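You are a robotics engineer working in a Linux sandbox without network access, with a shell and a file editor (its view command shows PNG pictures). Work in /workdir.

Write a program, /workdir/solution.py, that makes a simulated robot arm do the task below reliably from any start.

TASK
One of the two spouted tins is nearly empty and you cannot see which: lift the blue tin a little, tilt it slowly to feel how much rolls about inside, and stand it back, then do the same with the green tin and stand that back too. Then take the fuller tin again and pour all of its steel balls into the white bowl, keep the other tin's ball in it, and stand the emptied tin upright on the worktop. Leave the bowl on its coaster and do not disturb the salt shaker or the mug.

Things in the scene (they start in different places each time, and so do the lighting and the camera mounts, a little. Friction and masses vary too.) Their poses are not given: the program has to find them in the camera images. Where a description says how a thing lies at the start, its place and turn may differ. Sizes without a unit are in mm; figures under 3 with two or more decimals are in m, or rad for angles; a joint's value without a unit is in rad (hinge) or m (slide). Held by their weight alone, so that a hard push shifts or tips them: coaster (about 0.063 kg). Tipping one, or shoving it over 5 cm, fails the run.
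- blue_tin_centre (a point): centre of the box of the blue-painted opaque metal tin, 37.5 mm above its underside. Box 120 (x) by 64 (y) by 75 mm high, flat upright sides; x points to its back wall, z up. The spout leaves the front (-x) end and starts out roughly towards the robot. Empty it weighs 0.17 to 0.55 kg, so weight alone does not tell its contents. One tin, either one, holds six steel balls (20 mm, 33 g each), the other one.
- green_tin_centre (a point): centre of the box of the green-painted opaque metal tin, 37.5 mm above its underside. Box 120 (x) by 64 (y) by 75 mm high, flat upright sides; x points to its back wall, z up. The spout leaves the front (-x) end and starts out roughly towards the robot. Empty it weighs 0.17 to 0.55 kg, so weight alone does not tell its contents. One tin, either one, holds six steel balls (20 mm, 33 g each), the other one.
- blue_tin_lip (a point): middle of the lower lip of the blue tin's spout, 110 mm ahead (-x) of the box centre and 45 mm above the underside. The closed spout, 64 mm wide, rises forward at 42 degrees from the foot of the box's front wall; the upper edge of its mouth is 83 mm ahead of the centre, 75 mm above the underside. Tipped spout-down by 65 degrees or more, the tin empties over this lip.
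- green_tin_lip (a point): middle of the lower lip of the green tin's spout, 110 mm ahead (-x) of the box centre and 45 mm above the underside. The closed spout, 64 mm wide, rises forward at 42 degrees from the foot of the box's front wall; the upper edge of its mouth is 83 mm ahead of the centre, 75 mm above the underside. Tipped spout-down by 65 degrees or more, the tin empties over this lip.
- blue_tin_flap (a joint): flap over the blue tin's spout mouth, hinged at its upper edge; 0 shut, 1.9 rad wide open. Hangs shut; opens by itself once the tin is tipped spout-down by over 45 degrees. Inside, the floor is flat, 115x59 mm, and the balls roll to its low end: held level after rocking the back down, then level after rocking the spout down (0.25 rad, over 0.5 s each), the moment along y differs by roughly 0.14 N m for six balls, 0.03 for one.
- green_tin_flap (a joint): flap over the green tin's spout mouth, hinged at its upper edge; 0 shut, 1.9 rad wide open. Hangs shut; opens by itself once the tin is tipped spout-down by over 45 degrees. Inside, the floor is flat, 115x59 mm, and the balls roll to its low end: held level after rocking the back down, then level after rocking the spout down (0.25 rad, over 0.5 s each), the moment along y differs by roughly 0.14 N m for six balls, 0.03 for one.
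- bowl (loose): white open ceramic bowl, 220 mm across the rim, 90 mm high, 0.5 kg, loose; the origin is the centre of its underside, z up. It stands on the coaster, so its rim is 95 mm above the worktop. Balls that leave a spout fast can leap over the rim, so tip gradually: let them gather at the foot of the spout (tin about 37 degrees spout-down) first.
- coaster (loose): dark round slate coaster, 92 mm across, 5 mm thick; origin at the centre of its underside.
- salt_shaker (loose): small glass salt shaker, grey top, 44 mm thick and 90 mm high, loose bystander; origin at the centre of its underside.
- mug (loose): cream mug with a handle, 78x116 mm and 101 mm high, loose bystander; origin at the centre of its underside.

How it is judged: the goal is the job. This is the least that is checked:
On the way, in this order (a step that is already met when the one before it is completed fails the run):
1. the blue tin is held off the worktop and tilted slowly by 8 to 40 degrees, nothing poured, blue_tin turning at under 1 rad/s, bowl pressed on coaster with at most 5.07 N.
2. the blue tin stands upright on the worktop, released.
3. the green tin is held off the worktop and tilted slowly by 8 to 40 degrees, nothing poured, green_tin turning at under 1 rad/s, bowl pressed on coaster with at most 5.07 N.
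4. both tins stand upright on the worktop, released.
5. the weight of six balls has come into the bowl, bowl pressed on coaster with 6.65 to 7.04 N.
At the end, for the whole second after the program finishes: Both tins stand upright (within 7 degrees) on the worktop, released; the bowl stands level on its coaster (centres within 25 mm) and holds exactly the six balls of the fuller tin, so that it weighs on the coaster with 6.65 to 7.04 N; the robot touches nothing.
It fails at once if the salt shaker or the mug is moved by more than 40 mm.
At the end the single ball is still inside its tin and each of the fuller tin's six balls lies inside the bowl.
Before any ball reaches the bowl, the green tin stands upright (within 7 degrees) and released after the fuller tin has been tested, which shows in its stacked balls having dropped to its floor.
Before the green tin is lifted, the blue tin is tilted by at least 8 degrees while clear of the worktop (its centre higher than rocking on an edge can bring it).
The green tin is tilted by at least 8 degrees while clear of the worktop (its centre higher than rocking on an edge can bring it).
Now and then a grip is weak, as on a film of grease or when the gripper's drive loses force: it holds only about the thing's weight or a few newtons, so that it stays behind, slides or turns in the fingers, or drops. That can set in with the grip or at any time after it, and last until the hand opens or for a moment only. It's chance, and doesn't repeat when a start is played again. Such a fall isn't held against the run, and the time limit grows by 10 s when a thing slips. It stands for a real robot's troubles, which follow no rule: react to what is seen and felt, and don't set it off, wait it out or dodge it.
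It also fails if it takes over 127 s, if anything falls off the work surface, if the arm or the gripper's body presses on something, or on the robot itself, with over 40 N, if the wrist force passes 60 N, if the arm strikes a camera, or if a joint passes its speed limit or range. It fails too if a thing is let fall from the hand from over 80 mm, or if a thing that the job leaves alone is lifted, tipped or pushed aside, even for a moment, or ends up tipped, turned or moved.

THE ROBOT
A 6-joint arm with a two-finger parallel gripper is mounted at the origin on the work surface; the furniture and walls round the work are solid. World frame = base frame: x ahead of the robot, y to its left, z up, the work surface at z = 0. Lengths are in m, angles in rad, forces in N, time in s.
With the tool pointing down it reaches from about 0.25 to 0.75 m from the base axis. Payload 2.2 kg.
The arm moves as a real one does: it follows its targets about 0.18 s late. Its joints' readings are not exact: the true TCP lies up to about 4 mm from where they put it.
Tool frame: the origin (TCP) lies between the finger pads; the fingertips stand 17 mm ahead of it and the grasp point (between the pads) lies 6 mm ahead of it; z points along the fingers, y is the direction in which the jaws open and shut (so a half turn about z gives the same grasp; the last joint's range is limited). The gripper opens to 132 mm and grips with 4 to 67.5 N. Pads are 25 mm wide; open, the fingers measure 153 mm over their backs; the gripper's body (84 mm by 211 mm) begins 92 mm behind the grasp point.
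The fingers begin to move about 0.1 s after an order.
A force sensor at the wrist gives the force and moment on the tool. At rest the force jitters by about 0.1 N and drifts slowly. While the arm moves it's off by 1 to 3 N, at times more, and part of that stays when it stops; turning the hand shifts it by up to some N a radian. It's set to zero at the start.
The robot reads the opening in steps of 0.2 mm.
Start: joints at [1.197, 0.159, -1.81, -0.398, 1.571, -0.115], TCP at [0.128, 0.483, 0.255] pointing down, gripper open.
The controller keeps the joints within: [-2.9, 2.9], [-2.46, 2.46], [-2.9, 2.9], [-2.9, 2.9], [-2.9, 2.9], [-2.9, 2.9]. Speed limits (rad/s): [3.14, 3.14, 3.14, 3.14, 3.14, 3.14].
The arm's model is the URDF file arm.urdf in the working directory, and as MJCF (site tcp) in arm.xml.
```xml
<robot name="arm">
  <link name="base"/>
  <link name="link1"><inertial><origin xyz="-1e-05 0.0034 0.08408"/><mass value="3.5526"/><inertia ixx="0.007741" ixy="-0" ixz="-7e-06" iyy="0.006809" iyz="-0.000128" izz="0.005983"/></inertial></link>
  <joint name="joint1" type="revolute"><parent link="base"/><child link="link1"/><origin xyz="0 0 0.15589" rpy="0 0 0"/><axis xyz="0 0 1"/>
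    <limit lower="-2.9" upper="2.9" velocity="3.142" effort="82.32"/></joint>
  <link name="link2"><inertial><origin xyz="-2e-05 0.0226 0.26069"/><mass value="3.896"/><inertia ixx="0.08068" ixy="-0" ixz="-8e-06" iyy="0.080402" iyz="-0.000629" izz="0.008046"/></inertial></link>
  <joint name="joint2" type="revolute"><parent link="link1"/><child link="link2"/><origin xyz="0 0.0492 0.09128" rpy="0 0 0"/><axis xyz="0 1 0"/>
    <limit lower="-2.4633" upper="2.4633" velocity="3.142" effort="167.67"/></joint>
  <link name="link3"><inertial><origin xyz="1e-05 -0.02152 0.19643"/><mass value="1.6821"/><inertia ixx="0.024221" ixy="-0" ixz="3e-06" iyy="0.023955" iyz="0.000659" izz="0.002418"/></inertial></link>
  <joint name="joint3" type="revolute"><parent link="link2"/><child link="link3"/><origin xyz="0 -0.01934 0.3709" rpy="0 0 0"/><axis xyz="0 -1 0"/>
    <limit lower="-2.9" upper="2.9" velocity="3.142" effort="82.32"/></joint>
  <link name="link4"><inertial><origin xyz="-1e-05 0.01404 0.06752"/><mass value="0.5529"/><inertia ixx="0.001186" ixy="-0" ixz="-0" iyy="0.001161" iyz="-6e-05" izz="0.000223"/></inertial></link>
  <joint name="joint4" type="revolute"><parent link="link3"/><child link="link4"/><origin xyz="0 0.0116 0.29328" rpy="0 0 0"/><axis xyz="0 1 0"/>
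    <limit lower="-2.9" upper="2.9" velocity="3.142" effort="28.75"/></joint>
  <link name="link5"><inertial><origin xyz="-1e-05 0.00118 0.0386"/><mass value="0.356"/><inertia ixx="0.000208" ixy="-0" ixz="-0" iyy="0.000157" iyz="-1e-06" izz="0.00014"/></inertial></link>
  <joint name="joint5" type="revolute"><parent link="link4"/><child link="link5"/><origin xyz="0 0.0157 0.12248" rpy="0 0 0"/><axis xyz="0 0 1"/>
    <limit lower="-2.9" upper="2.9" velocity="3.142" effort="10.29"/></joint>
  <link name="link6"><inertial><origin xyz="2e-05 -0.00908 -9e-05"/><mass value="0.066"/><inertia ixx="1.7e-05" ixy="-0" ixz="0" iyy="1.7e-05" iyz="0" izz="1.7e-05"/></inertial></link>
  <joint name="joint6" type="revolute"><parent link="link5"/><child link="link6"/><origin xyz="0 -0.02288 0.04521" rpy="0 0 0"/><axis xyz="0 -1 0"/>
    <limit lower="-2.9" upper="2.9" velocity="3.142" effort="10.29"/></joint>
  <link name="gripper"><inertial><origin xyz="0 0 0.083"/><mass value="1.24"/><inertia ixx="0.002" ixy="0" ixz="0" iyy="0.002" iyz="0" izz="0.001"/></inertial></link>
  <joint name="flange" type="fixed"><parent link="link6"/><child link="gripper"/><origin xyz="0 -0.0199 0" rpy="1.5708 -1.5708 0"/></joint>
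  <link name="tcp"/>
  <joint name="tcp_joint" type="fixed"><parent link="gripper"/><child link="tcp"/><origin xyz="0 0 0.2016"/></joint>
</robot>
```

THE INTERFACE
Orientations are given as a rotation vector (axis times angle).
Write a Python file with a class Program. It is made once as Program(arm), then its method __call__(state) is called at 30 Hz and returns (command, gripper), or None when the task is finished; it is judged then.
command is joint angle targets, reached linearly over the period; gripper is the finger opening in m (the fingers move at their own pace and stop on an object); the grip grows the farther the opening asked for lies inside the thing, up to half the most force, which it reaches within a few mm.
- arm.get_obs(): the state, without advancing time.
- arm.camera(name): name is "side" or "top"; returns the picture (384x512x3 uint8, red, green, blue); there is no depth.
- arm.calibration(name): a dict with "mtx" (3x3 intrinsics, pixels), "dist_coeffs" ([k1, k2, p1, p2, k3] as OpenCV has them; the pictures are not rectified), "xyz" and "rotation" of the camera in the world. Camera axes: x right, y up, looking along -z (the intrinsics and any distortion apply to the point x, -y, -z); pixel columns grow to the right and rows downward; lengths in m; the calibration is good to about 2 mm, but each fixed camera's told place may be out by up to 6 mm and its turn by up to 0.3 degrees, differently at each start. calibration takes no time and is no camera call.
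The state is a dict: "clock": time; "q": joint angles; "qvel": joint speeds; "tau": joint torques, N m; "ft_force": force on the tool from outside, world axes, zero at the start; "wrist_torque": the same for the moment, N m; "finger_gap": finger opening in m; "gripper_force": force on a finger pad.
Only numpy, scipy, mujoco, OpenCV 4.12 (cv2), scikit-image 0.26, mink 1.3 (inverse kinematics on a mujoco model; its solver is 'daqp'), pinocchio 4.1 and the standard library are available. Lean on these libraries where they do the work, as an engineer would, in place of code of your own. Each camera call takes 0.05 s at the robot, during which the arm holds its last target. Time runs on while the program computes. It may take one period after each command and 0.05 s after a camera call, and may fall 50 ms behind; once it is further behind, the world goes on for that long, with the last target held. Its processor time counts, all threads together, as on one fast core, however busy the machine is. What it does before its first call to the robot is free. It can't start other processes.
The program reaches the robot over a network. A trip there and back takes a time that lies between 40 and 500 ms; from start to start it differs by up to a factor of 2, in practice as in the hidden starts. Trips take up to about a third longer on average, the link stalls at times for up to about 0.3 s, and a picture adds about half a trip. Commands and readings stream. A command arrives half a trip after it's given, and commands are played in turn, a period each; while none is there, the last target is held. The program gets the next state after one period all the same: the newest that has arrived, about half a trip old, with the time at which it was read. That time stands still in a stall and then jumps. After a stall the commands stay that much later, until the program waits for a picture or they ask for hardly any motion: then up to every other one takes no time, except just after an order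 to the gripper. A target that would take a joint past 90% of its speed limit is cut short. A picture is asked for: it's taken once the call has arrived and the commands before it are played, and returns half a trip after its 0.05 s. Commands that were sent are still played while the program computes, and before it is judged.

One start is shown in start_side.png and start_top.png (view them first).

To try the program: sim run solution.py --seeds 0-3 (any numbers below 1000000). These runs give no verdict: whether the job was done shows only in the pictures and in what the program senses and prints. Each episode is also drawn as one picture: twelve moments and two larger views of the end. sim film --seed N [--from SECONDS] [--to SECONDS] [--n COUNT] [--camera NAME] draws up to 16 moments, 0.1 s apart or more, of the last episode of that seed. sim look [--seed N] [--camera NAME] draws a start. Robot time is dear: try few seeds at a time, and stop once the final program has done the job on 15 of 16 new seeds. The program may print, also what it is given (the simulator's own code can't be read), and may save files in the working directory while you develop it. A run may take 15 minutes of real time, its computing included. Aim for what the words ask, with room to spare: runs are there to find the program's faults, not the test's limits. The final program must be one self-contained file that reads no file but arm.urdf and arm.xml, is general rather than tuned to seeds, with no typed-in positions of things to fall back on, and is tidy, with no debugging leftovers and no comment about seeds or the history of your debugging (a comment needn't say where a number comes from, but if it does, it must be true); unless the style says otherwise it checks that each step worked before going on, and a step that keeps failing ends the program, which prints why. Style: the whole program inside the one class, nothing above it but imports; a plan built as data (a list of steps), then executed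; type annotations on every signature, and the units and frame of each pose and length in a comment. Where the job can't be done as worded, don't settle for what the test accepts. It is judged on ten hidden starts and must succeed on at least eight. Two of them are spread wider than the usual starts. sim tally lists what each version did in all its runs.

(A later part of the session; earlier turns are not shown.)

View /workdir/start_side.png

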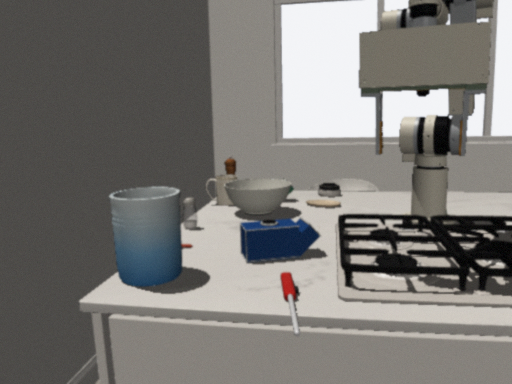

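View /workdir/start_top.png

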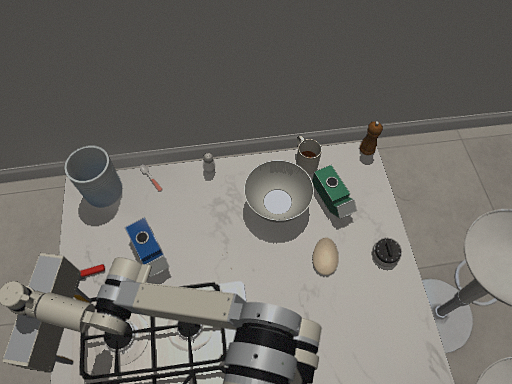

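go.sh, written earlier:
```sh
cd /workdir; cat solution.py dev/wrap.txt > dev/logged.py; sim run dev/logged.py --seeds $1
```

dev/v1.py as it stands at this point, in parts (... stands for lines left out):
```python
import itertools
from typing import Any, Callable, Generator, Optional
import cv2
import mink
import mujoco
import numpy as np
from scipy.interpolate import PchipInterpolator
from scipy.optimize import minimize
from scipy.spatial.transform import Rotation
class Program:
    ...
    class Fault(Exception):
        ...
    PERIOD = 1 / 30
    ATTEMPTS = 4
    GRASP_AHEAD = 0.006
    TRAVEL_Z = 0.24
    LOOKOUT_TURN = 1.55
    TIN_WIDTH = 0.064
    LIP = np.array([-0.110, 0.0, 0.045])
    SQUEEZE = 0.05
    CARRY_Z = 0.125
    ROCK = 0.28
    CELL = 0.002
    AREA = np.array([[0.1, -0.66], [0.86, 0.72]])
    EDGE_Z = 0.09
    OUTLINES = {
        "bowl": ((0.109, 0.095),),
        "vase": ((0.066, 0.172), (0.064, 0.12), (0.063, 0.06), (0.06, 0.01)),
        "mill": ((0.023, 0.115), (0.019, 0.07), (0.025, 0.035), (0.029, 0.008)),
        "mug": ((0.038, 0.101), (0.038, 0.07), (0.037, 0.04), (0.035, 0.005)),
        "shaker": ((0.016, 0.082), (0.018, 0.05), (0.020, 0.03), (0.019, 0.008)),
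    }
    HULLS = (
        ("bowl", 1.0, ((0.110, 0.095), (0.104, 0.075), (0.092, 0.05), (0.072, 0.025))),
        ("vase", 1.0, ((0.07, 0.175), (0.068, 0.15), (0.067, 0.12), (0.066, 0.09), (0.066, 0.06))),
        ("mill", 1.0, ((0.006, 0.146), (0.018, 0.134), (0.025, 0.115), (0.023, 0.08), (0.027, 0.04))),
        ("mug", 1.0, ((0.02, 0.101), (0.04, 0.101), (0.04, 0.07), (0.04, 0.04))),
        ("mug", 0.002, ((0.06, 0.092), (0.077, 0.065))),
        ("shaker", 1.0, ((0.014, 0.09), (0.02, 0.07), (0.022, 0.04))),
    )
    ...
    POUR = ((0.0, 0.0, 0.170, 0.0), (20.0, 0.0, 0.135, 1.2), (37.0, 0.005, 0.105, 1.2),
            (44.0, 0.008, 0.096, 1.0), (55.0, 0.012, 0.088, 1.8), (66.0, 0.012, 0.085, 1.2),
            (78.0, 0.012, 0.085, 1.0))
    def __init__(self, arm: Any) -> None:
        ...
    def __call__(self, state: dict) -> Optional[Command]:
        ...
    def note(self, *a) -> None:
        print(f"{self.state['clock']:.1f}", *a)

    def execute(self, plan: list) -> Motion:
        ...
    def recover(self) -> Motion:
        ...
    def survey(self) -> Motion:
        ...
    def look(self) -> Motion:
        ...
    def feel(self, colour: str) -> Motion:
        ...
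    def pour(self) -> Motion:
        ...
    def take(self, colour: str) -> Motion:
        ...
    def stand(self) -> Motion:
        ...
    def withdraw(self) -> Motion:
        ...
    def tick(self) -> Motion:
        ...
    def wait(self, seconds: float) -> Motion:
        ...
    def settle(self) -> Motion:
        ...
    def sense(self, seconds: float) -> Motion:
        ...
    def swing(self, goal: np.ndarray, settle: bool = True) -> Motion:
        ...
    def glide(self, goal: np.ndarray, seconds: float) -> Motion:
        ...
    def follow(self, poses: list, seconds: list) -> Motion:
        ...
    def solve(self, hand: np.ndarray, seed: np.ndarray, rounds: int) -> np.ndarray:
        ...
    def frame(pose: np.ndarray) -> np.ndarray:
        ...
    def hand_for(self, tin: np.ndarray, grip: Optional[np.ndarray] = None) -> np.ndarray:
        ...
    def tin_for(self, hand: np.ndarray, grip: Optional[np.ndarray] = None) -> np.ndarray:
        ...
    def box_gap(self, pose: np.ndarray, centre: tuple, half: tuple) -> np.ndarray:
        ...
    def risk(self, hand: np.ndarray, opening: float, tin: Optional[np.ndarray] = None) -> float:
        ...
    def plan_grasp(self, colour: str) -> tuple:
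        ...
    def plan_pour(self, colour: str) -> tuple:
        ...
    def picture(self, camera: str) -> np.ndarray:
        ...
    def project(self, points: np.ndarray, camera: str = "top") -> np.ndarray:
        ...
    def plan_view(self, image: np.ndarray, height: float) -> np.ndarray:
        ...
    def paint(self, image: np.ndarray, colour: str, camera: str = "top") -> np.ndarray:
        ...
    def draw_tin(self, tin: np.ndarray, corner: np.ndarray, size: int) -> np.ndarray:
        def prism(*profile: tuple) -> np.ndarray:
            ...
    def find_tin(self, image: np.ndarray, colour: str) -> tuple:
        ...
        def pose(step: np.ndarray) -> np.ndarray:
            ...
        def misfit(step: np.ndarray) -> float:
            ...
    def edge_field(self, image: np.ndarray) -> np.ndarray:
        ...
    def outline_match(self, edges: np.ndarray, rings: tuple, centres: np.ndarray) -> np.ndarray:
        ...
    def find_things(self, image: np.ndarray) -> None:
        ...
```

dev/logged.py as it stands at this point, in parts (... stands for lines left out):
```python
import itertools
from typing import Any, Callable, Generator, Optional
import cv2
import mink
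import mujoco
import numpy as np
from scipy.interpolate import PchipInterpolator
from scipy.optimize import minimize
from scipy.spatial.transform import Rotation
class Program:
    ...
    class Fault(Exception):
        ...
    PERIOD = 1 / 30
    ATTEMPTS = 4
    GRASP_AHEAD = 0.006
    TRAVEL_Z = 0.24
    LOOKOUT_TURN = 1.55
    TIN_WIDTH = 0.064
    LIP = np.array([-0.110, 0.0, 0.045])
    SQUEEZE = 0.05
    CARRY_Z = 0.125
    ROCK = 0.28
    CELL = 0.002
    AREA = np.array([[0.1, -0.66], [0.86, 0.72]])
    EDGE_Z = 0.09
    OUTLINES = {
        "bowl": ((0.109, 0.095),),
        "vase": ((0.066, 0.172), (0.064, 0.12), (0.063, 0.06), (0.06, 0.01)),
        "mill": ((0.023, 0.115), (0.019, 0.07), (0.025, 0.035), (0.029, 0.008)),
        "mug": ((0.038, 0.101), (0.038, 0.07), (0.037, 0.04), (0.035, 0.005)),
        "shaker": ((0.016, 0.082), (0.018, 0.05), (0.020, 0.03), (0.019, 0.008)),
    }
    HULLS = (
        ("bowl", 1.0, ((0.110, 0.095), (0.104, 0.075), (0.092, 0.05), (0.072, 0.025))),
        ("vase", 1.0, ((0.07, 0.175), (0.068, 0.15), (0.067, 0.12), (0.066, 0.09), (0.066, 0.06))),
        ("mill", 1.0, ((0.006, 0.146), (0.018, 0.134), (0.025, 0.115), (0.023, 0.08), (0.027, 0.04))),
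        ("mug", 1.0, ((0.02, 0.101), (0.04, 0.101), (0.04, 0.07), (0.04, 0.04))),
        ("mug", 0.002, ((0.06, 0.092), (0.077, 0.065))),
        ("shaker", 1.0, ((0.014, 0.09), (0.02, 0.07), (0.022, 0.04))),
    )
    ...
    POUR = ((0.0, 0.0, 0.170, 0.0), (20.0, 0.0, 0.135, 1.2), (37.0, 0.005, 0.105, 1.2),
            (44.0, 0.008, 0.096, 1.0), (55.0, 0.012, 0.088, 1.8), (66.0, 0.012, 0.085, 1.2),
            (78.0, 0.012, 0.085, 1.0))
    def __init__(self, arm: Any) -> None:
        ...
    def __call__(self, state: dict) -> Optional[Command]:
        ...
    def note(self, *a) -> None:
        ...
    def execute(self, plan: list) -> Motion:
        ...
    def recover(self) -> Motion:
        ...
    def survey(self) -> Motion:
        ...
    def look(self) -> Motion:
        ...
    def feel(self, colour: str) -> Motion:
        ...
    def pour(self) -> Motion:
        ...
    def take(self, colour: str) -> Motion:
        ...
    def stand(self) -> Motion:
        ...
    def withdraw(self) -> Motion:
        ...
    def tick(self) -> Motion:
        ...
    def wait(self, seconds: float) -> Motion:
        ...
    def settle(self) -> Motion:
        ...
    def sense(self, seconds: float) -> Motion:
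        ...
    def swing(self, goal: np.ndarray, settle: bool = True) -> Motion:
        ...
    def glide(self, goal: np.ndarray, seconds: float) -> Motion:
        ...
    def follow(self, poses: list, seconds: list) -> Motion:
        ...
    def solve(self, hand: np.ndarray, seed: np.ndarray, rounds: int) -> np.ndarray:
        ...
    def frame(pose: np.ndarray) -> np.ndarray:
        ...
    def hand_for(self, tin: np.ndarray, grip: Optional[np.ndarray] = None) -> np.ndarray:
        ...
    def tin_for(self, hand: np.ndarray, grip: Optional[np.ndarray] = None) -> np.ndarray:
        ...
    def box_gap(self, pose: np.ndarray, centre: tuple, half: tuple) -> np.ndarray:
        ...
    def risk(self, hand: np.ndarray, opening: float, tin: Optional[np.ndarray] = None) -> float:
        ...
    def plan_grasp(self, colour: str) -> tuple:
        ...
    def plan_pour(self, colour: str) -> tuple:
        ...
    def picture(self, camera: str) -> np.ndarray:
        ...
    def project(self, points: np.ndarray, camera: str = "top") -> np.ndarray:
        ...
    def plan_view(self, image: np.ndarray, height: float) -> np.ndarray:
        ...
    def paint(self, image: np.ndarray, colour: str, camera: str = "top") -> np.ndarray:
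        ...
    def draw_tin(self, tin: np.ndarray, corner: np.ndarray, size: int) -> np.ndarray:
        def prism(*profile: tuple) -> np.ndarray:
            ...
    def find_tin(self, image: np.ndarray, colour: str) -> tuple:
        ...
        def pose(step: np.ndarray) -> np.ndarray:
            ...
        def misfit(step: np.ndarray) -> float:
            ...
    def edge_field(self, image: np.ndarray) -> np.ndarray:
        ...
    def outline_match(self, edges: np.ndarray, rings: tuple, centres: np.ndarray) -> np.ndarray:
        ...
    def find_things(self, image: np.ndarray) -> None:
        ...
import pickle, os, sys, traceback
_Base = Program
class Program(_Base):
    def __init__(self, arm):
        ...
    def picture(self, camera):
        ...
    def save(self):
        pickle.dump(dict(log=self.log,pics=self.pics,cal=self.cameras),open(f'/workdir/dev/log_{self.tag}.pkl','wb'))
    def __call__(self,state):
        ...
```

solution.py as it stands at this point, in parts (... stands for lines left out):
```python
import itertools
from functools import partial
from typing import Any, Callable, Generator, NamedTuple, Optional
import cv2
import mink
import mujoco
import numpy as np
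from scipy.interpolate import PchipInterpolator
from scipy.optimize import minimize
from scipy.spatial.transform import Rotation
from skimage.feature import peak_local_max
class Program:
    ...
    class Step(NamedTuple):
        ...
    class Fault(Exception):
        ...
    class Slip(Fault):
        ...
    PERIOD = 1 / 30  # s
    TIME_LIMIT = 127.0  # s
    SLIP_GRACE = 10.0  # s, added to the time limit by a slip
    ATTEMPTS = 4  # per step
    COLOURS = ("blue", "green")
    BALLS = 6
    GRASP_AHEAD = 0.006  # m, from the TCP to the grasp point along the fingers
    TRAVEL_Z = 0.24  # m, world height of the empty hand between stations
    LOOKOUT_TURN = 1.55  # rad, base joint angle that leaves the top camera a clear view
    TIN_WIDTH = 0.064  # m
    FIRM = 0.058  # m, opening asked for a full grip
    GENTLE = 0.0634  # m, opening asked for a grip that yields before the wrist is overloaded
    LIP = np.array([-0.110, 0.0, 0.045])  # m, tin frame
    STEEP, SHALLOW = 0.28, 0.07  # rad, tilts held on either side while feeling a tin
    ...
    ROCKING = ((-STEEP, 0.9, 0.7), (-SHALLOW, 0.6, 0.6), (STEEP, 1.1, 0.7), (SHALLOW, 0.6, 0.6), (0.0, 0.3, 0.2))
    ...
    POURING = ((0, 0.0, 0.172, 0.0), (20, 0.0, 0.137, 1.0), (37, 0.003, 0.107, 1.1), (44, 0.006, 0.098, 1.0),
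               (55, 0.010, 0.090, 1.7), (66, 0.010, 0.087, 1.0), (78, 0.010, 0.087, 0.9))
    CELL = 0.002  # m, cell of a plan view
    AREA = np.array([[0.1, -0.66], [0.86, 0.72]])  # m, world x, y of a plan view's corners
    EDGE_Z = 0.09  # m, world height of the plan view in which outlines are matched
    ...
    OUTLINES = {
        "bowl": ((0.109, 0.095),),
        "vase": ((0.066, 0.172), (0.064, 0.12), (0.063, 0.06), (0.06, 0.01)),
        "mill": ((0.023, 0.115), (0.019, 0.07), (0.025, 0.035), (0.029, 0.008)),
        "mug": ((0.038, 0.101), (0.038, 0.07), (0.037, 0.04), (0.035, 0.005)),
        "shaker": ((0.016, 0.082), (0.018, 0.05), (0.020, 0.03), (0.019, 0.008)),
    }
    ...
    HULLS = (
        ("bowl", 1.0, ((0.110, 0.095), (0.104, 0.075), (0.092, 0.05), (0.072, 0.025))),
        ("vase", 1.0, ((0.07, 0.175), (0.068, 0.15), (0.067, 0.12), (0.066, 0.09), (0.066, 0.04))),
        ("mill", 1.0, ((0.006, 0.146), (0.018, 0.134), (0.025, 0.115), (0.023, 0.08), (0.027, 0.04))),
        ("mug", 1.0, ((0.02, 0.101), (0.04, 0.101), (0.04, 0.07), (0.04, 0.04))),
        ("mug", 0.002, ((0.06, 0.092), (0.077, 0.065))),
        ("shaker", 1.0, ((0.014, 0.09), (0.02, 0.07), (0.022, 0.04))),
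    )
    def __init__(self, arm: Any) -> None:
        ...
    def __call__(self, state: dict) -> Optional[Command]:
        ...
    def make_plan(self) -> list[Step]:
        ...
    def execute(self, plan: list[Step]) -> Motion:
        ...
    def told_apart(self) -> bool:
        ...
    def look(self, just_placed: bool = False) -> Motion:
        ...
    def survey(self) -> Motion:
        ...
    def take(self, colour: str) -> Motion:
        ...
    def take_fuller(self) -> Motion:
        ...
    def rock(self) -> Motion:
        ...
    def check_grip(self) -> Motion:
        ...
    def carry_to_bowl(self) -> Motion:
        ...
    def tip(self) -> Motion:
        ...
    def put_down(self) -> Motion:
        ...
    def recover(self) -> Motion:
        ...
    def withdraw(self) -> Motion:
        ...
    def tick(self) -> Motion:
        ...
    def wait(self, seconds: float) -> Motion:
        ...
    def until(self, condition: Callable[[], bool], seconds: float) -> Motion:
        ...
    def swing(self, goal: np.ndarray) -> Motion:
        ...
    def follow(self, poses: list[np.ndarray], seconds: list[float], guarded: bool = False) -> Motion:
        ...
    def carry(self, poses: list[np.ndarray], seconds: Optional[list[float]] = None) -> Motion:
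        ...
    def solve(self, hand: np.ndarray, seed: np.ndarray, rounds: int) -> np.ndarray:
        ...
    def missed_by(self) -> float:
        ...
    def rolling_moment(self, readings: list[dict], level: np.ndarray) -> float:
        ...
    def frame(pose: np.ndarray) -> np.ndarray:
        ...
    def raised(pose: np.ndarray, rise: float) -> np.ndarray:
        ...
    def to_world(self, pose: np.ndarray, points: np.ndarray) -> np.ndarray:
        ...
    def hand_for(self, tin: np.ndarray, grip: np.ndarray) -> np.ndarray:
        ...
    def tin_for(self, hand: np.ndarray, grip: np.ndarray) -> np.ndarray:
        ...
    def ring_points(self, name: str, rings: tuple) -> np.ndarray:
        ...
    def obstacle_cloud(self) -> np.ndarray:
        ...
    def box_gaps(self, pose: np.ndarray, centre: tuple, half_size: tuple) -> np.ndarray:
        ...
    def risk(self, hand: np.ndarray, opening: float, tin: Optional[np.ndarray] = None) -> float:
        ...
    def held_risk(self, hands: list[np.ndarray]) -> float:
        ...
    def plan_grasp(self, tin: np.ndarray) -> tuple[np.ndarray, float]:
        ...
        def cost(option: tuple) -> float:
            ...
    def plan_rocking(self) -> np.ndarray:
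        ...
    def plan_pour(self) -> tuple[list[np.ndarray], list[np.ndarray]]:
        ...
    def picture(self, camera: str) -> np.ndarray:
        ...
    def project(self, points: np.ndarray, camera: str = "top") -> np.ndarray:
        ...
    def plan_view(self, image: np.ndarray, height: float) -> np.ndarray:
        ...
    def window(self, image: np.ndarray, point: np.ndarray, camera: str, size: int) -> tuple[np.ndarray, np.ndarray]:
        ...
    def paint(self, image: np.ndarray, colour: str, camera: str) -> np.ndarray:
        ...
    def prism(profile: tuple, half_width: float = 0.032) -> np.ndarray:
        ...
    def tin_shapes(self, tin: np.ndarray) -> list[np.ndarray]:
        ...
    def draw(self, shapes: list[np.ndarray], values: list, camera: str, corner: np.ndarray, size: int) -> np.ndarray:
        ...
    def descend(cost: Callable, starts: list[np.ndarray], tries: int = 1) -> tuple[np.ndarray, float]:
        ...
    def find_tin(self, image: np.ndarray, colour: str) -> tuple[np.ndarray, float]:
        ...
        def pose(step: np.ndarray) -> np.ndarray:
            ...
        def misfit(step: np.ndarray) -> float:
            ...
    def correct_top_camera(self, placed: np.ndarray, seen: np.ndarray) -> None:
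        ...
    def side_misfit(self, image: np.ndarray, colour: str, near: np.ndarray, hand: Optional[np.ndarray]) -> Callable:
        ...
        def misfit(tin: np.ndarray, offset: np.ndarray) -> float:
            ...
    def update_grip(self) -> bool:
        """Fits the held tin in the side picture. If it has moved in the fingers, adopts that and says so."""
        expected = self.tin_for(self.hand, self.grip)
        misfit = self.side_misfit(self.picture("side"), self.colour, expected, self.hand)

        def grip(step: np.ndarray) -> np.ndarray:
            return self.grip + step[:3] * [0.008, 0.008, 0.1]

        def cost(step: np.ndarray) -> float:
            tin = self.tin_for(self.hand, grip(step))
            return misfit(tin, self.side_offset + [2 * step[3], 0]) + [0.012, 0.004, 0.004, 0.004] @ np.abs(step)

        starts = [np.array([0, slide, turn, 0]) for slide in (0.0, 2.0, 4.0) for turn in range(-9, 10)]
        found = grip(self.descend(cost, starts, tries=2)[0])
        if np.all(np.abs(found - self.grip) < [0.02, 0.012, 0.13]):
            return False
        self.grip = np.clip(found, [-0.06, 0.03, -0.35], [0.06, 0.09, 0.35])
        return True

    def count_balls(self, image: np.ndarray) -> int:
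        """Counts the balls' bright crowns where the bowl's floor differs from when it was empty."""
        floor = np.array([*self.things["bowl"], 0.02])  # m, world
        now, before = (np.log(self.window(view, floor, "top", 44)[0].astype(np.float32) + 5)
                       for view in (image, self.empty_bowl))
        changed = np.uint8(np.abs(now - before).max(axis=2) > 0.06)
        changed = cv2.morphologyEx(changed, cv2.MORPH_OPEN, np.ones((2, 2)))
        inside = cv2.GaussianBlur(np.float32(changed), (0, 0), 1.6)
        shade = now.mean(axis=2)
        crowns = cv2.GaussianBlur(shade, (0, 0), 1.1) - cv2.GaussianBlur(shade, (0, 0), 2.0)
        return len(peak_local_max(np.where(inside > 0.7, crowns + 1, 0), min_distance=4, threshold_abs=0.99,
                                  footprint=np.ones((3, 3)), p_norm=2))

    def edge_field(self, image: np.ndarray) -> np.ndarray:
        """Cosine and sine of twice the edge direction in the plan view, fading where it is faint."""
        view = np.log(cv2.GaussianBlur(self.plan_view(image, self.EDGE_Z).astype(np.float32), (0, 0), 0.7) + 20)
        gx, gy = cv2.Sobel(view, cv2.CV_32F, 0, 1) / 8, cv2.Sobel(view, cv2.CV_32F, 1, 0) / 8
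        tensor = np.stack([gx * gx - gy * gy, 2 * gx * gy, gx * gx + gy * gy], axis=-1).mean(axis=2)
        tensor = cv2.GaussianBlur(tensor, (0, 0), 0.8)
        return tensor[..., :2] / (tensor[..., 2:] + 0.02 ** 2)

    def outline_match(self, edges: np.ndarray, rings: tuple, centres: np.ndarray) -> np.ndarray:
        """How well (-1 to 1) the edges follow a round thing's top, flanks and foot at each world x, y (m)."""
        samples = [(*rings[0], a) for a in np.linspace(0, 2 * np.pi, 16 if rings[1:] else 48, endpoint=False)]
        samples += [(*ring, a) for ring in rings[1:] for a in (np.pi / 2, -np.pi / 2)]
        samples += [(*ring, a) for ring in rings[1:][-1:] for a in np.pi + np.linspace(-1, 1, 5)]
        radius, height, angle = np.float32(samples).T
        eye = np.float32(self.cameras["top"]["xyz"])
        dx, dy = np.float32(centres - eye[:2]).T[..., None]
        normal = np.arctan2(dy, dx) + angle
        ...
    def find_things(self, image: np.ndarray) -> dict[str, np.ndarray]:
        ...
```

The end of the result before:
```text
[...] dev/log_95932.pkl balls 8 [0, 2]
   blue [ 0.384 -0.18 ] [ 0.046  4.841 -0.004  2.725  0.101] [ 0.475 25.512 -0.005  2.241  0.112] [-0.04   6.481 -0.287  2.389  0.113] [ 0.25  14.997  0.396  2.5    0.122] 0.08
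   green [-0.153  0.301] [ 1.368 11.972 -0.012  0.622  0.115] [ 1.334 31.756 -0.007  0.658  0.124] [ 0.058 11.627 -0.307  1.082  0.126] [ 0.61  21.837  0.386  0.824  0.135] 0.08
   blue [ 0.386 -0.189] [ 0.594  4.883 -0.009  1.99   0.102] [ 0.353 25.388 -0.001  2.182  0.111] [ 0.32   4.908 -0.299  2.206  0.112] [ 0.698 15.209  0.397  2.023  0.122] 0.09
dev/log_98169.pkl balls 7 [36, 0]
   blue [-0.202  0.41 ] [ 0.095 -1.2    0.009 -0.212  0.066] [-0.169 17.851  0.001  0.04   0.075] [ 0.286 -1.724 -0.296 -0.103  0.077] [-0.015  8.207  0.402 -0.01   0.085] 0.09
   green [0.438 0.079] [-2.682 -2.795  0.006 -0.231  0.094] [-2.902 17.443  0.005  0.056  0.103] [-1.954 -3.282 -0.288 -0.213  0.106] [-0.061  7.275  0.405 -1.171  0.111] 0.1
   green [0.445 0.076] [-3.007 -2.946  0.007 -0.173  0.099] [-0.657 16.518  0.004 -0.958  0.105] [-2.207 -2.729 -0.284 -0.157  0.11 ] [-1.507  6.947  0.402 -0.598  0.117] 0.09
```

```bash
cd /workdir; cat > dev/balls.py <<'E'
import pickle,numpy as np,cv2,glob,sys,time
sys.path.insert(0,'.')
from solution import Program
from skimage.feature import peak_local_max
class Arm:
    def __init__(s,c): s.c=c
    def get_obs(s): return dict(clock=0,q=np.zeros(6))
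    def calibration(s,n): return s.c[n]
A=[]
for f in sorted(glob.glob('dev/log_*.pkl')):
    d=pickle.load(open(f,'rb')); p=Program(Arm(d['cal'])); P=[x for x in d['pics'] if x['cam']=='top' and x['pose'] is None]; p.things=P[-1]['things']
    floor=np.array([*p.things['bowl'],0.02])
    def w(im): return cv2.resize(np.log(p.window(im,floor,'top',40)[0].astype(np.float32)+5),None,fx=3,fy=3,interpolation=cv2.INTER_CUBIC)
    now,before=w(P[-1]['im']),w(P[0]['im'])
    changed=np.uint8(cv2.GaussianBlur(np.abs(now-before).max(2),(0,0),1.5)>0.09)
    depth=cv2.distanceTransform(changed,cv2.DIST_L2,5)
    sh=now.mean(2); cr=cv2.GaussianBlur(sh,(0,0),3)-cv2.GaussianBlur(sh,(0,0),6)
    pk=[q for q in peak_local_max(np.where(depth>3,cr,-1),min_distance=12,threshold_abs=-0.03,footprint=np.ones((5,5)),p_norm=2,exclude_border=False)]
    print(f,len(pk),[(round(float(cr[tuple(q)]),3),round(float(depth[tuple(q)]),1)) for q in pk])
    im=np.uint8(np.clip(np.vstack([np.exp(now[...,::-1]),np.dstack([depth*25]*3),np.dstack([128+cr*1200]*3)]),0,255)).copy()
    for q in pk: cv2.circle(im,(int(q[1]),int(q[0])),1,(0,0,255),-1)
    A.append(cv2.resize(im,None,fx=1.9,fy=1.9))
cv2.imwrite('dev/a.png',np.hstack(A[:8]))
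E
python3 dev/balls.py
```

View /workdir/dev/a.png

```text
dev/log_32077.pkl 19 [(0.196, 15.2), (0.184, 18.4), (0.124, 8.8), (0.102, 3.2), (0.08, 3.2), (0.072, 8.6), (0.071, 6.4), (0.068, 3.2), (0.064, 3.2), (0.04, 8.0), (0.039, 3.6), (0.023, 4.0), (0.022, 3.2), (-0.007, 4.0), (-0.012, 3.2), (-0.014, 3.2), (-0.019, 3.2), (-0.02, 3.2), (-0.022, 4.0)]
dev/log_35450.pkl 13 [(0.169, 11.2), (0.16, 3.2), (0.155, 11.0), (0.12, 8.0), (0.118, 8.0), (0.062, 8.6), (0.055, 9.4), (0.05, 3.2), (0.042, 3.6), (0.021, 3.6), (0.006, 3.2), (-0.002, 3.6), (-0.01, 3.6)]
dev/log_54277.pkl 9 [(0.084, 3.6), (0.075, 3.2), (0.074, 7.6), (0.05, 3.2), (0.05, 3.2), (0.038, 3.2), (0.032, 3.6), (0.012, 3.2), (-0.022, 3.2)]
dev/log_76269.pkl 20 [(0.132, 9.4), (0.122, 9.2), (0.11, 3.6), (0.097, 3.2), (0.093, 3.2), (0.085, 3.6), (0.085, 5.0), (0.083, 3.6), (0.083, 9.8), (0.083, 9.0), (0.07, 5.0), (0.051, 9.4), (0.05, 3.6), (0.039, 3.2), (0.036, 5.0), (0.02, 3.2), (0.019, 3.2), (0.016, 3.2), (0.013, 3.2), (0.013, 3.6)]
dev/log_82947.pkl 16 [(0.187, 3.6), (0.155, 3.6), (0.146, 3.2), (0.143, 4.0), (0.139, 11.0), (0.132, 3.2), (0.123, 3.2), (0.123, 3.6), (0.114, 10.8), (0.068, 8.8), (0.06, 8.0), (0.05, 3.2), (0.044, 7.8), (0.007, 3.2), (0.006, 3.2), (-0.008, 3.6)]
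dev/log_84970.pkl 10 [(0.201, 17.0), (0.157, 14.2), (0.125, 5.0), (0.103, 9.4), (0.101, 10.2), (0.099, 10.2), (0.096, 4.0), (0.096, 3.6), (0.089, 4.0), (0.07, 10.2)]
dev/log_95932.pkl 13 [(0.176, 11.6), (0.112, 9.6), (0.112, 8.0), (0.109, 9.2), (0.109, 3.2), (0.063, 10.0), (0.062, 3.6), (0.043, 3.2), (0.036, 7.8), (0.033, 3.6), (0.025, 3.2), (0.02, 3.2), (-0.024, 3.2)]
dev/log_98169.pkl 21 [(0.197, 4.0), (0.156, 3.2), (0.144, 12.8), (0.122, 3.6), (0.119, 3.2), (0.117, 3.6), (0.107, 4.0), (0.101, 3.2), (0.1, 3.2), (0.089, 3.2), (0.051, 3.2), (0.047, 3.2), (0.031, 4.0), (0.023, 3.2), (0.008, 3.2), (-0.001, 3.2), (-0.003, 3.6), (-0.004, 8.6), (-0.007, 3.6), (-0.008, 3.6), (-0.03, 3.6)]
```

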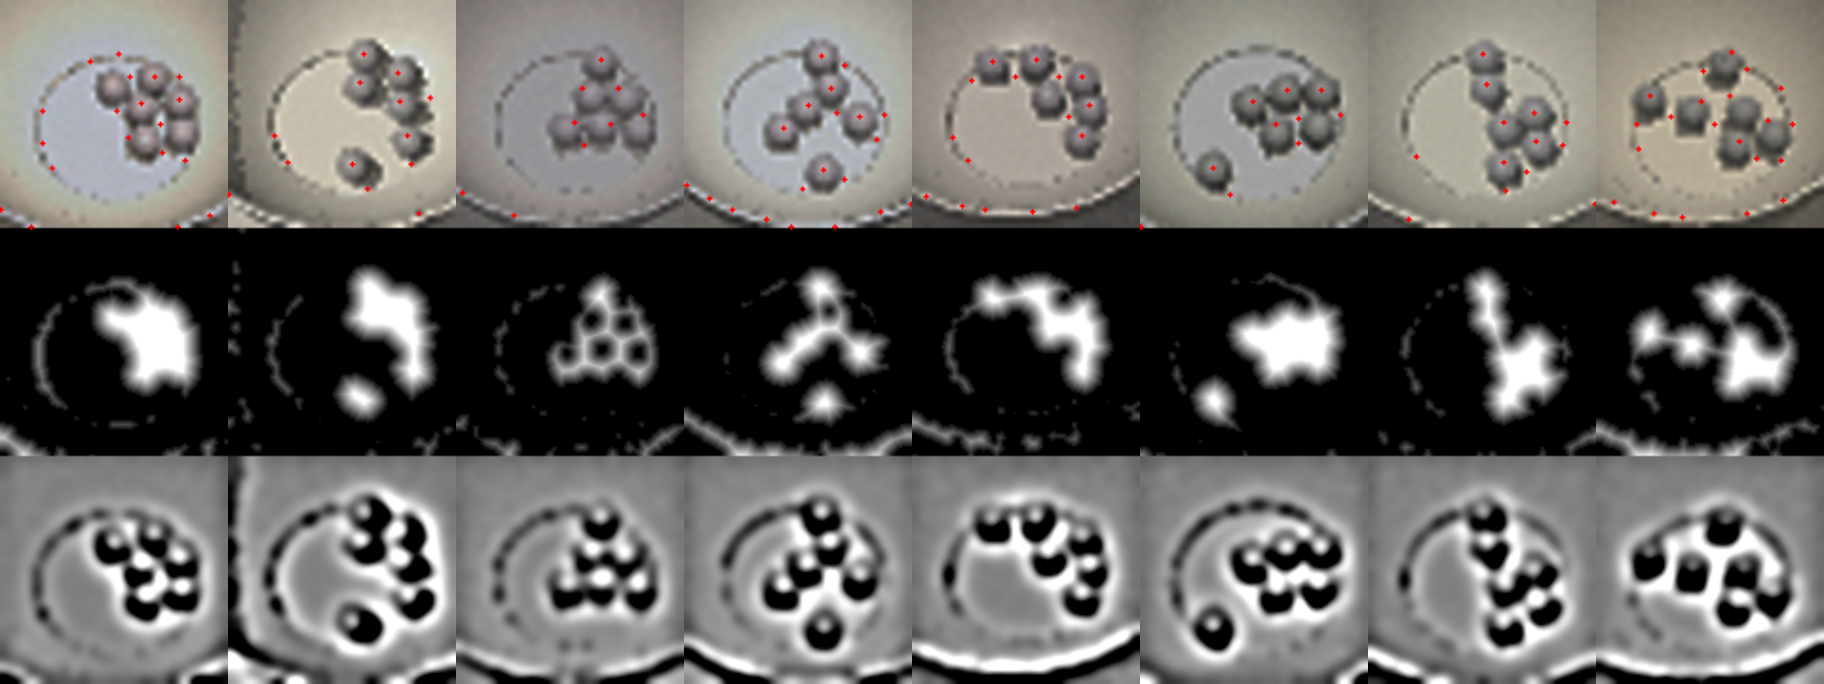

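```bash
cd /workdir; python3 - <<'E'
s=open('dev/balls.py').read()
a=s.index("    changed="); b=s.index("    for q in pk: cv2.circle")
s=s[:a]+'''    dark=(before-now).max(2)
    ring=cv2.circle(np.zeros((21,21),np.float32),(10,10),7,1,2); ring/=ring.sum()
    cover=cv2.filter2D(np.clip(dark/0.12,0,1),-1,ring); cr=cv2.filter2D(np.sqrt(np.clip(dark,0,.6)),-1,ring)
    pk=peak_local_max(np.where(cover>0.8,cr,0),min_distance=13,threshold_abs=0.1,footprint=np.ones((3,3)),p_norm=2,exclude_border=False)
    print(f,len(pk),[(round(float(cr[tuple(q)]),2),round(float(cover[tuple(q)]),2)) for q in pk])
    im=np.uint8(np.clip(np.vstack([np.exp(now[...,::-1]),np.dstack([cover*255]*3),np.dstack([cr*350]*3)]),0,255)).copy()
'''+s[b:]
open('dev/balls.py','w').write(s)
E
python3 dev/balls.py
```

View /workdir/dev/a.png

```text
dev/log_32077.pkl 6 [(0.72, 1.0), (0.72, 1.0), (0.71, 1.0), (0.71, 1.0), (0.7, 1.0), (0.67, 0.99)]
dev/log_35450.pkl 5 [(0.71, 1.0), (0.71, 1.0), (0.7, 1.0), (0.7, 0.99), (0.69, 1.0)]
dev/log_54277.pkl 6 [(0.63, 1.0), (0.62, 1.0), (0.61, 0.99), (0.6, 0.98), (0.6, 1.0), (0.6, 0.99)]
dev/log_76269.pkl 6 [(0.71, 1.0), (0.68, 1.0), (0.68, 1.0), (0.67, 1.0), (0.67, 1.0), (0.65, 1.0)]
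dev/log_82947.pkl 5 [(0.72, 1.0), (0.7, 1.0), (0.68, 1.0), (0.67, 0.98), (0.63, 0.98)]
dev/log_84970.pkl 6 [(0.73, 1.0), (0.72, 1.0), (0.71, 1.0), (0.71, 1.0), (0.71, 1.0), (0.69, 0.99)]
dev/log_95932.pkl 7 [(0.7, 1.0), (0.68, 0.99), (0.68, 1.0), (0.67, 1.0), (0.67, 1.0), (0.62, 0.96), (0.54, 0.88)]
dev/log_98169.pkl 6 [(0.73, 1.0), (0.73, 1.0), (0.73, 1.0), (0.72, 1.0), (0.69, 0.98), (0.68, 0.98)]
```

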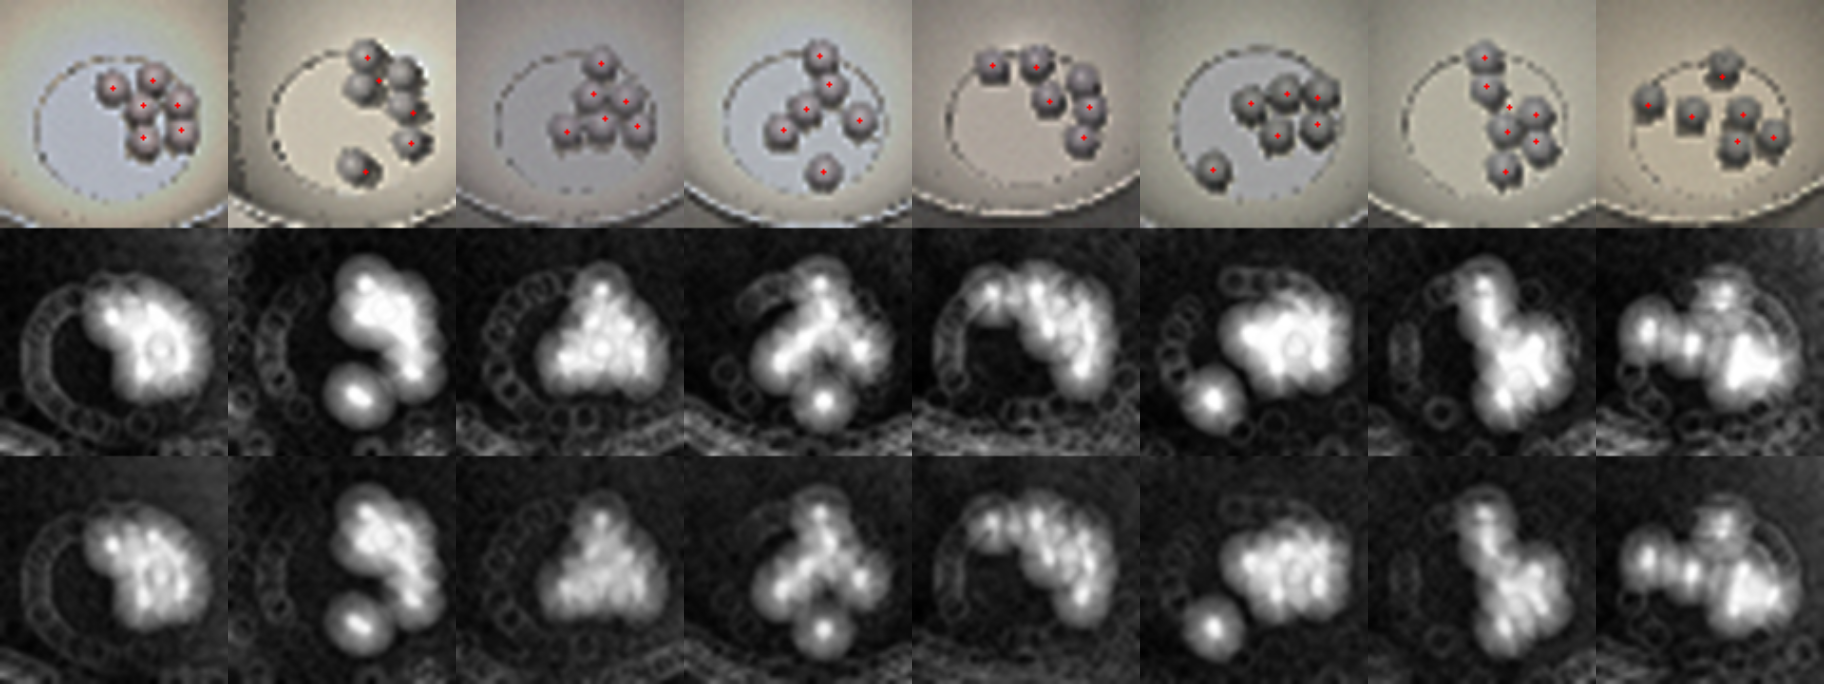

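```bash
cd /workdir; python3 - <<'E'
s=open('solution.py').read()
a=s.index("    def count_balls"); b=s.index("    def edge_field")
s=s[:a]+'''    def count_balls(self, image: np.ndarray) -> int:
        """How many ball-sized discs it takes to cover what has darkened the bowl's floor."""
        floor = np.array([*self.things["bowl"], 0.02])  # m, world
        now, before = (np.log(self.window(view, floor, "top", 44)[0].astype(np.float32) + 5)
                       for view in (image, self.empty_bowl))
        dark = np.clip(cv2.resize((before - now).max(axis=2), None, fx=3, fy=3) / 0.2, 0, 1)
        radius = round(3 * np.linalg.norm(self.project(floor + [0, 0.01, 0]) - self.project(floor)))  # pixels
        disc = cv2.circle(np.zeros((2 * radius + 1,) * 2, np.float32), (radius, radius), radius, 1, -1)

        def best_place(others: list[tuple]) -> tuple[float, tuple]:
            uncovered = dark.copy()
            for centre in others:
                cv2.circle(uncovered, centre, radius, 0, -1)
            return cv2.minMaxLoc(cv2.filter2D(uncovered, -1, disc / disc.sum()))[1::2]

        centres: list[tuple] = []
        while len(centres) < self.BALLS:
            centres.append(best_place(centres)[1])
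            for index in list(range(len(centres))) * 3:
                share, centres[index] = best_place(centres[:index] + centres[index + 1:])
            if share < 0.6:
                return len(centres) - 1
        return len(centres)

'''+s[b:]
s=s.replace("from skimage.feature import peak_local_max\n","").replace("< [0.02, 0.012, 0.13]","< [0.02, 0.014, 0.13]")
open('solution.py','w').write(s)
E
cat > dev/balls.py <<'E'
import pickle,numpy as np,cv2,glob,sys,time
sys.path.insert(0,'.')
from solution import Program
class Arm:
    def __init__(s,c): s.c=c
    def get_obs(s): return dict(clock=0,q=np.zeros(6))
    def calibration(s,n): return s.c[n]
for f in sorted(glob.glob('dev/log_*.pkl')):
    d=pickle.load(open(f,'rb')); p=Program(Arm(d['cal'])); P=[x for x in d['pics'] if x['cam']=='top' and x['pose'] is None]; p.things=P[-1]['things']
    p.empty_bowl=P[0]['im']; p.BALLS=10; t=time.process_time(); print(f,p.count_balls(P[-1]['im']),p.count_balls(P[1]['im']),round(time.process_time()-t,2))
E
python3 dev/balls.py
cat > dev/wrap.txt <<'E'


import pickle, os, sys, traceback
np.set_printoptions(precision=3,suppress=True,linewidth=200)
_Base = Program
class Program(_Base):
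    def __init__(self, arm):
        self.log=[]; self.pics=[]; self.notes=[]
        super().__init__(arm)
        self.cal0={n:arm.calibration(n) for n in ('top','side')}
        self.tag='%05d'%(int(abs(self.cameras['top']['xyz'][0])*1e7)%100000)
        print('tag',self.tag)
    def note(self,*a): print(f"{self.state['clock']:.1f}",*a)
    def picture(self, camera):
        im=super().picture(camera)
        self.pics.append(dict(t=self.state['clock'],cam=camera,im=im,pose=None if self.hand is None else self.hand.copy(),grip=np.copy(self.grip),tins={k:v.copy() for k,v in self.tins.items()},things={k:v.copy() for k,v in self.things.items()}))
        return im
    def plan_grasp(self,tin):
        r=super().plan_grasp(tin); self.note('take',self.colour,tin[[0,1,3]],*r,'risk %.3f'%self.risk(self.hand_for(tin,r[0]),r[1])); return r
    def rolling_moment(self,*a):
        r=super().rolling_moment(*a); self.note('shift %.3f'%r); return r
    def descend(self,cost,starts,tries=1):
        r=_Base.descend(cost,starts,tries); self.last=r; return r
    def update_grip(self):
        r=super().update_grip(); self.note('  inhand',r,self.last[0]*[8,8,.1,2],'%.2f'%self.last[1]); return r
    def recover(self):
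        self.note('RECOVER',self.hand,self.state['finger_gap'],self.state['gripper_force']); yield from super().recover()
    def save(self):
        pickle.dump(dict(log=self.log,pics=self.pics,cal=self.cal0),open(f'/workdir/dev/log_{self.tag}.pkl','wb'))
    def __call__(self,state):
        try: r=super().__call__(state)
        except Exception:
            print(traceback.format_exc()); r=None
        r=self.inject(r) if r is not None else r
        self.log.append(dict(state,cmd=self.q.copy(),open=self.opening,pose=None if self.hand is None else self.hand.copy()))
        if r is None: print('soft',np.percentile([l['gripper_force'] for l in self.log if abs(l['open']-self.GENTLE)<1e-6] or [0],[0,10,50]),'camfix',(self.cameras['top']['xyz']-self.cal0['top']['xyz'])*1e3,'side',self.side_offset)
        if r is None or len(self.log)%150==0: self.save()
        return r
    def inject(self,r): return r
E
mkdir -p dev/old; cp dev/log_*.pkl dev/old/; bash dev/go.sh 8-11
```

```text
dev/log_32077.pkl 6 0 0.08
dev/log_35450.pkl 9 0 0.15
dev/log_54277.pkl 6 0 0.08
dev/log_76269.pkl 6 0 0.08
dev/log_82947.pkl 6 0 0.08
dev/log_84970.pkl 10 0 0.15
dev/log_95932.pkl 6 0 0.08
dev/log_98169.pkl 6 0 0.08
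seed 8: ran (86.18 s, 1.36 s of it while the program computed)
  peaks (forces smoothed over 0.04 s; joint_speed as a share of its limit): {'wrist_N': 14.43, 'joint_speed': 0.54}
  printed:
    tag 43361
    1.6 take blue [ 0.507  0.261 -0.219] [-0.008  0.048  0.   ] 0.108 risk 0.000
    13.9   inhand True [ 0.564 -0.083  0.221  0.256] 0.11
    Trying to feel the blue tin: the tin slid or turned in the fingers.
    13.9 RECOVER [ 0.499  0.263  0.106 -0.219  0.   ] 0.06381200000000001 33.75004291534424
    14.7   inhand False [-0.015  1.831 -0.001  0.729] 0.10
    20.4 take blue [ 0.508  0.261 -0.207] [-0.008  0.048  0.   ] 0.108 risk 0.000
    32.8   inhand False [-0.172 -1.127  0.015  0.131] 0.09
    32.8 shift 0.205
    37.9 take green [ 0.469 -0.361 -0.478] [-0.008  0.048  0.   ] 0.108 risk 0.000
    51.0   inhand False [-0.017  5.133 -0.005 -0.313] 0.17
    51.0 shift 0.038
    56.9 take blue [ 0.51   0.262 -0.211] [-0.008  0.048  0.   ] 0.108 risk 0.000
    65.4   inhand False [-0.152  1.001 -0.07  -0.637] 0.31
    78.3   inhand False [-0.172 -1.756  0.024 -0.138] 0.14
    Done: poured the blue tin and saw 6 balls in the bowl.
    soft [21.896 21.916 21.963] camfix [0.983 1.977 0.   ] side [ 1.438 -2.707]
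seed 9: ran (65.73 s, 1.18 s of it while the program computed)
  peaks (forces smoothed over 0.04 s; joint_speed as a share of its limit): {'wrist_N': 7.39, 'joint_speed': 0.52}
  printed:
    tag 56064
    1.5 take blue [ 0.622 -0.183  0.383] [-0.008  0.048  0.   ] 0.108 risk 0.000
    14.0   inhand False [-0.048  2.511 -0.016 -1.749] 0.09
    14.0 shift 0.044
    19.4 take green [0.52  0.361 0.453] [-0.008  0.048  0.   ] 0.108 risk 0.000
    31.6   inhand False [ 0.061 -0.818 -0.008  0.131] 0.17
    31.6 shift 0.154
    36.4 take green [0.521 0.361 0.435] [-0.008  0.048  0.   ] 0.108 risk 0.000
    45.1   inhand False [ 3.095  3.995  0.018 -3.202] 0.39
    58.1   inhand False [ 0.245  0.734 -0.03  -0.621] 0.17
    Done: poured the green tin and saw 6 balls in the bowl.
    soft [21.842 21.918 25.404] camfix [-0.446  1.248  0.   ] side [1.687 3.018]
seed 10: ran (87.18 s, 1.48 s of it while the program computed)
  peaks (forces smoothed over 0.04 s; joint_speed as a share of its limit): {'wrist_N': 6.55, 'joint_speed': 0.53}
  printed:
    tag 05959
    1.5 take blue [ 0.526  0.355 -0.187] [-0.02   0.048  0.   ] 0.108 risk 0.009
    13.9   inhand False [-0.05  -1.294  0.005 -0.474] 0.09
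    13.9 shift 0.042
    19.2 take green [ 0.504 -0.245  0.238] [-0.008  0.048  0.   ] 0.108 risk 0.000
    31.9   inhand True [-0.045  9.813  0.285 -2.025] 0.15
    Trying to feel the green tin: the tin slid or turned in the fingers.
    31.9 RECOVER [ 0.496 -0.247  0.106  0.238  0.   ] 0.06381200000000001 33.74999284744263
    32.7   inhand False [-1.12   0.342  0.009 -1.619] 0.14
    39.1 take green [ 0.509 -0.244  0.236] [-0.008  0.048  0.   ] 0.108 risk 0.000
    51.9   inhand False [-0.121  1.987 -0.003 -0.191] 0.11
    51.9 shift 0.210
    57.5 take green [ 0.508 -0.244  0.234] [-0.008  0.048  0.   ] 0.108 risk 0.000
    66.2   inhand False [0.231 2.81  0.072 0.039] 0.32
    79.0   inhand False [-0.43  -1.289 -0.01  -0.569] 0.22
    Done: poured the green tin and saw 6 balls in the bowl.
    soft [21.904 21.912 22.055] camfix [-0.36 -2.31  0.  ] side [-1.13   1.148]
seed 11: ran (68.08 s, 1.18 s of it while the program computed)
  peaks (forces smoothed over 0.04 s; joint_speed as a share of its limit): {'wrist_N': 6.75, 'joint_speed': 0.53}
  printed:
    tag 22897
    1.6 take blue [ 0.63   0.209 -0.568] [-0.008  0.048  0.   ] 0.108 risk 0.002
    13.7   inhand False [0.859 0.552 0.039 0.871] 0.23
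    13.7 shift 0.041
    18.8 take green [ 0.479 -0.33  -0.52 ] [-0.008  0.048  0.   ] 0.108 risk 0.000
    31.9   inhand False [-0.135 -0.818  0.018  1.848] 0.31
    31.9 shift 0.147
    37.6 take green [ 0.479 -0.33  -0.514] [-0.008  0.048  0.   ] 0.108 risk 0.000
    46.7   inhand False [-0.64   1.809  0.047  3.646] 0.33
    59.4   inhand False [-0.977  0.503  0.023  1.707] 0.30
    Done: poured the green tin and saw 6 balls in the bowl.
    soft [21.913 21.92  22.224] camfix [1.443 2.191 0.   ] side [-7.242 -1.703]
seed 8 drawn, picture: /workdir/pics/film_21_8.png
seed 9 drawn, picture: /workdir/pics/film_21_9.png
seed 10 drawn, picture: /workdir/pics/film_21_10.png
seed 11 drawn, picture: /workdir/pics/film_21_11.png
4 run
```

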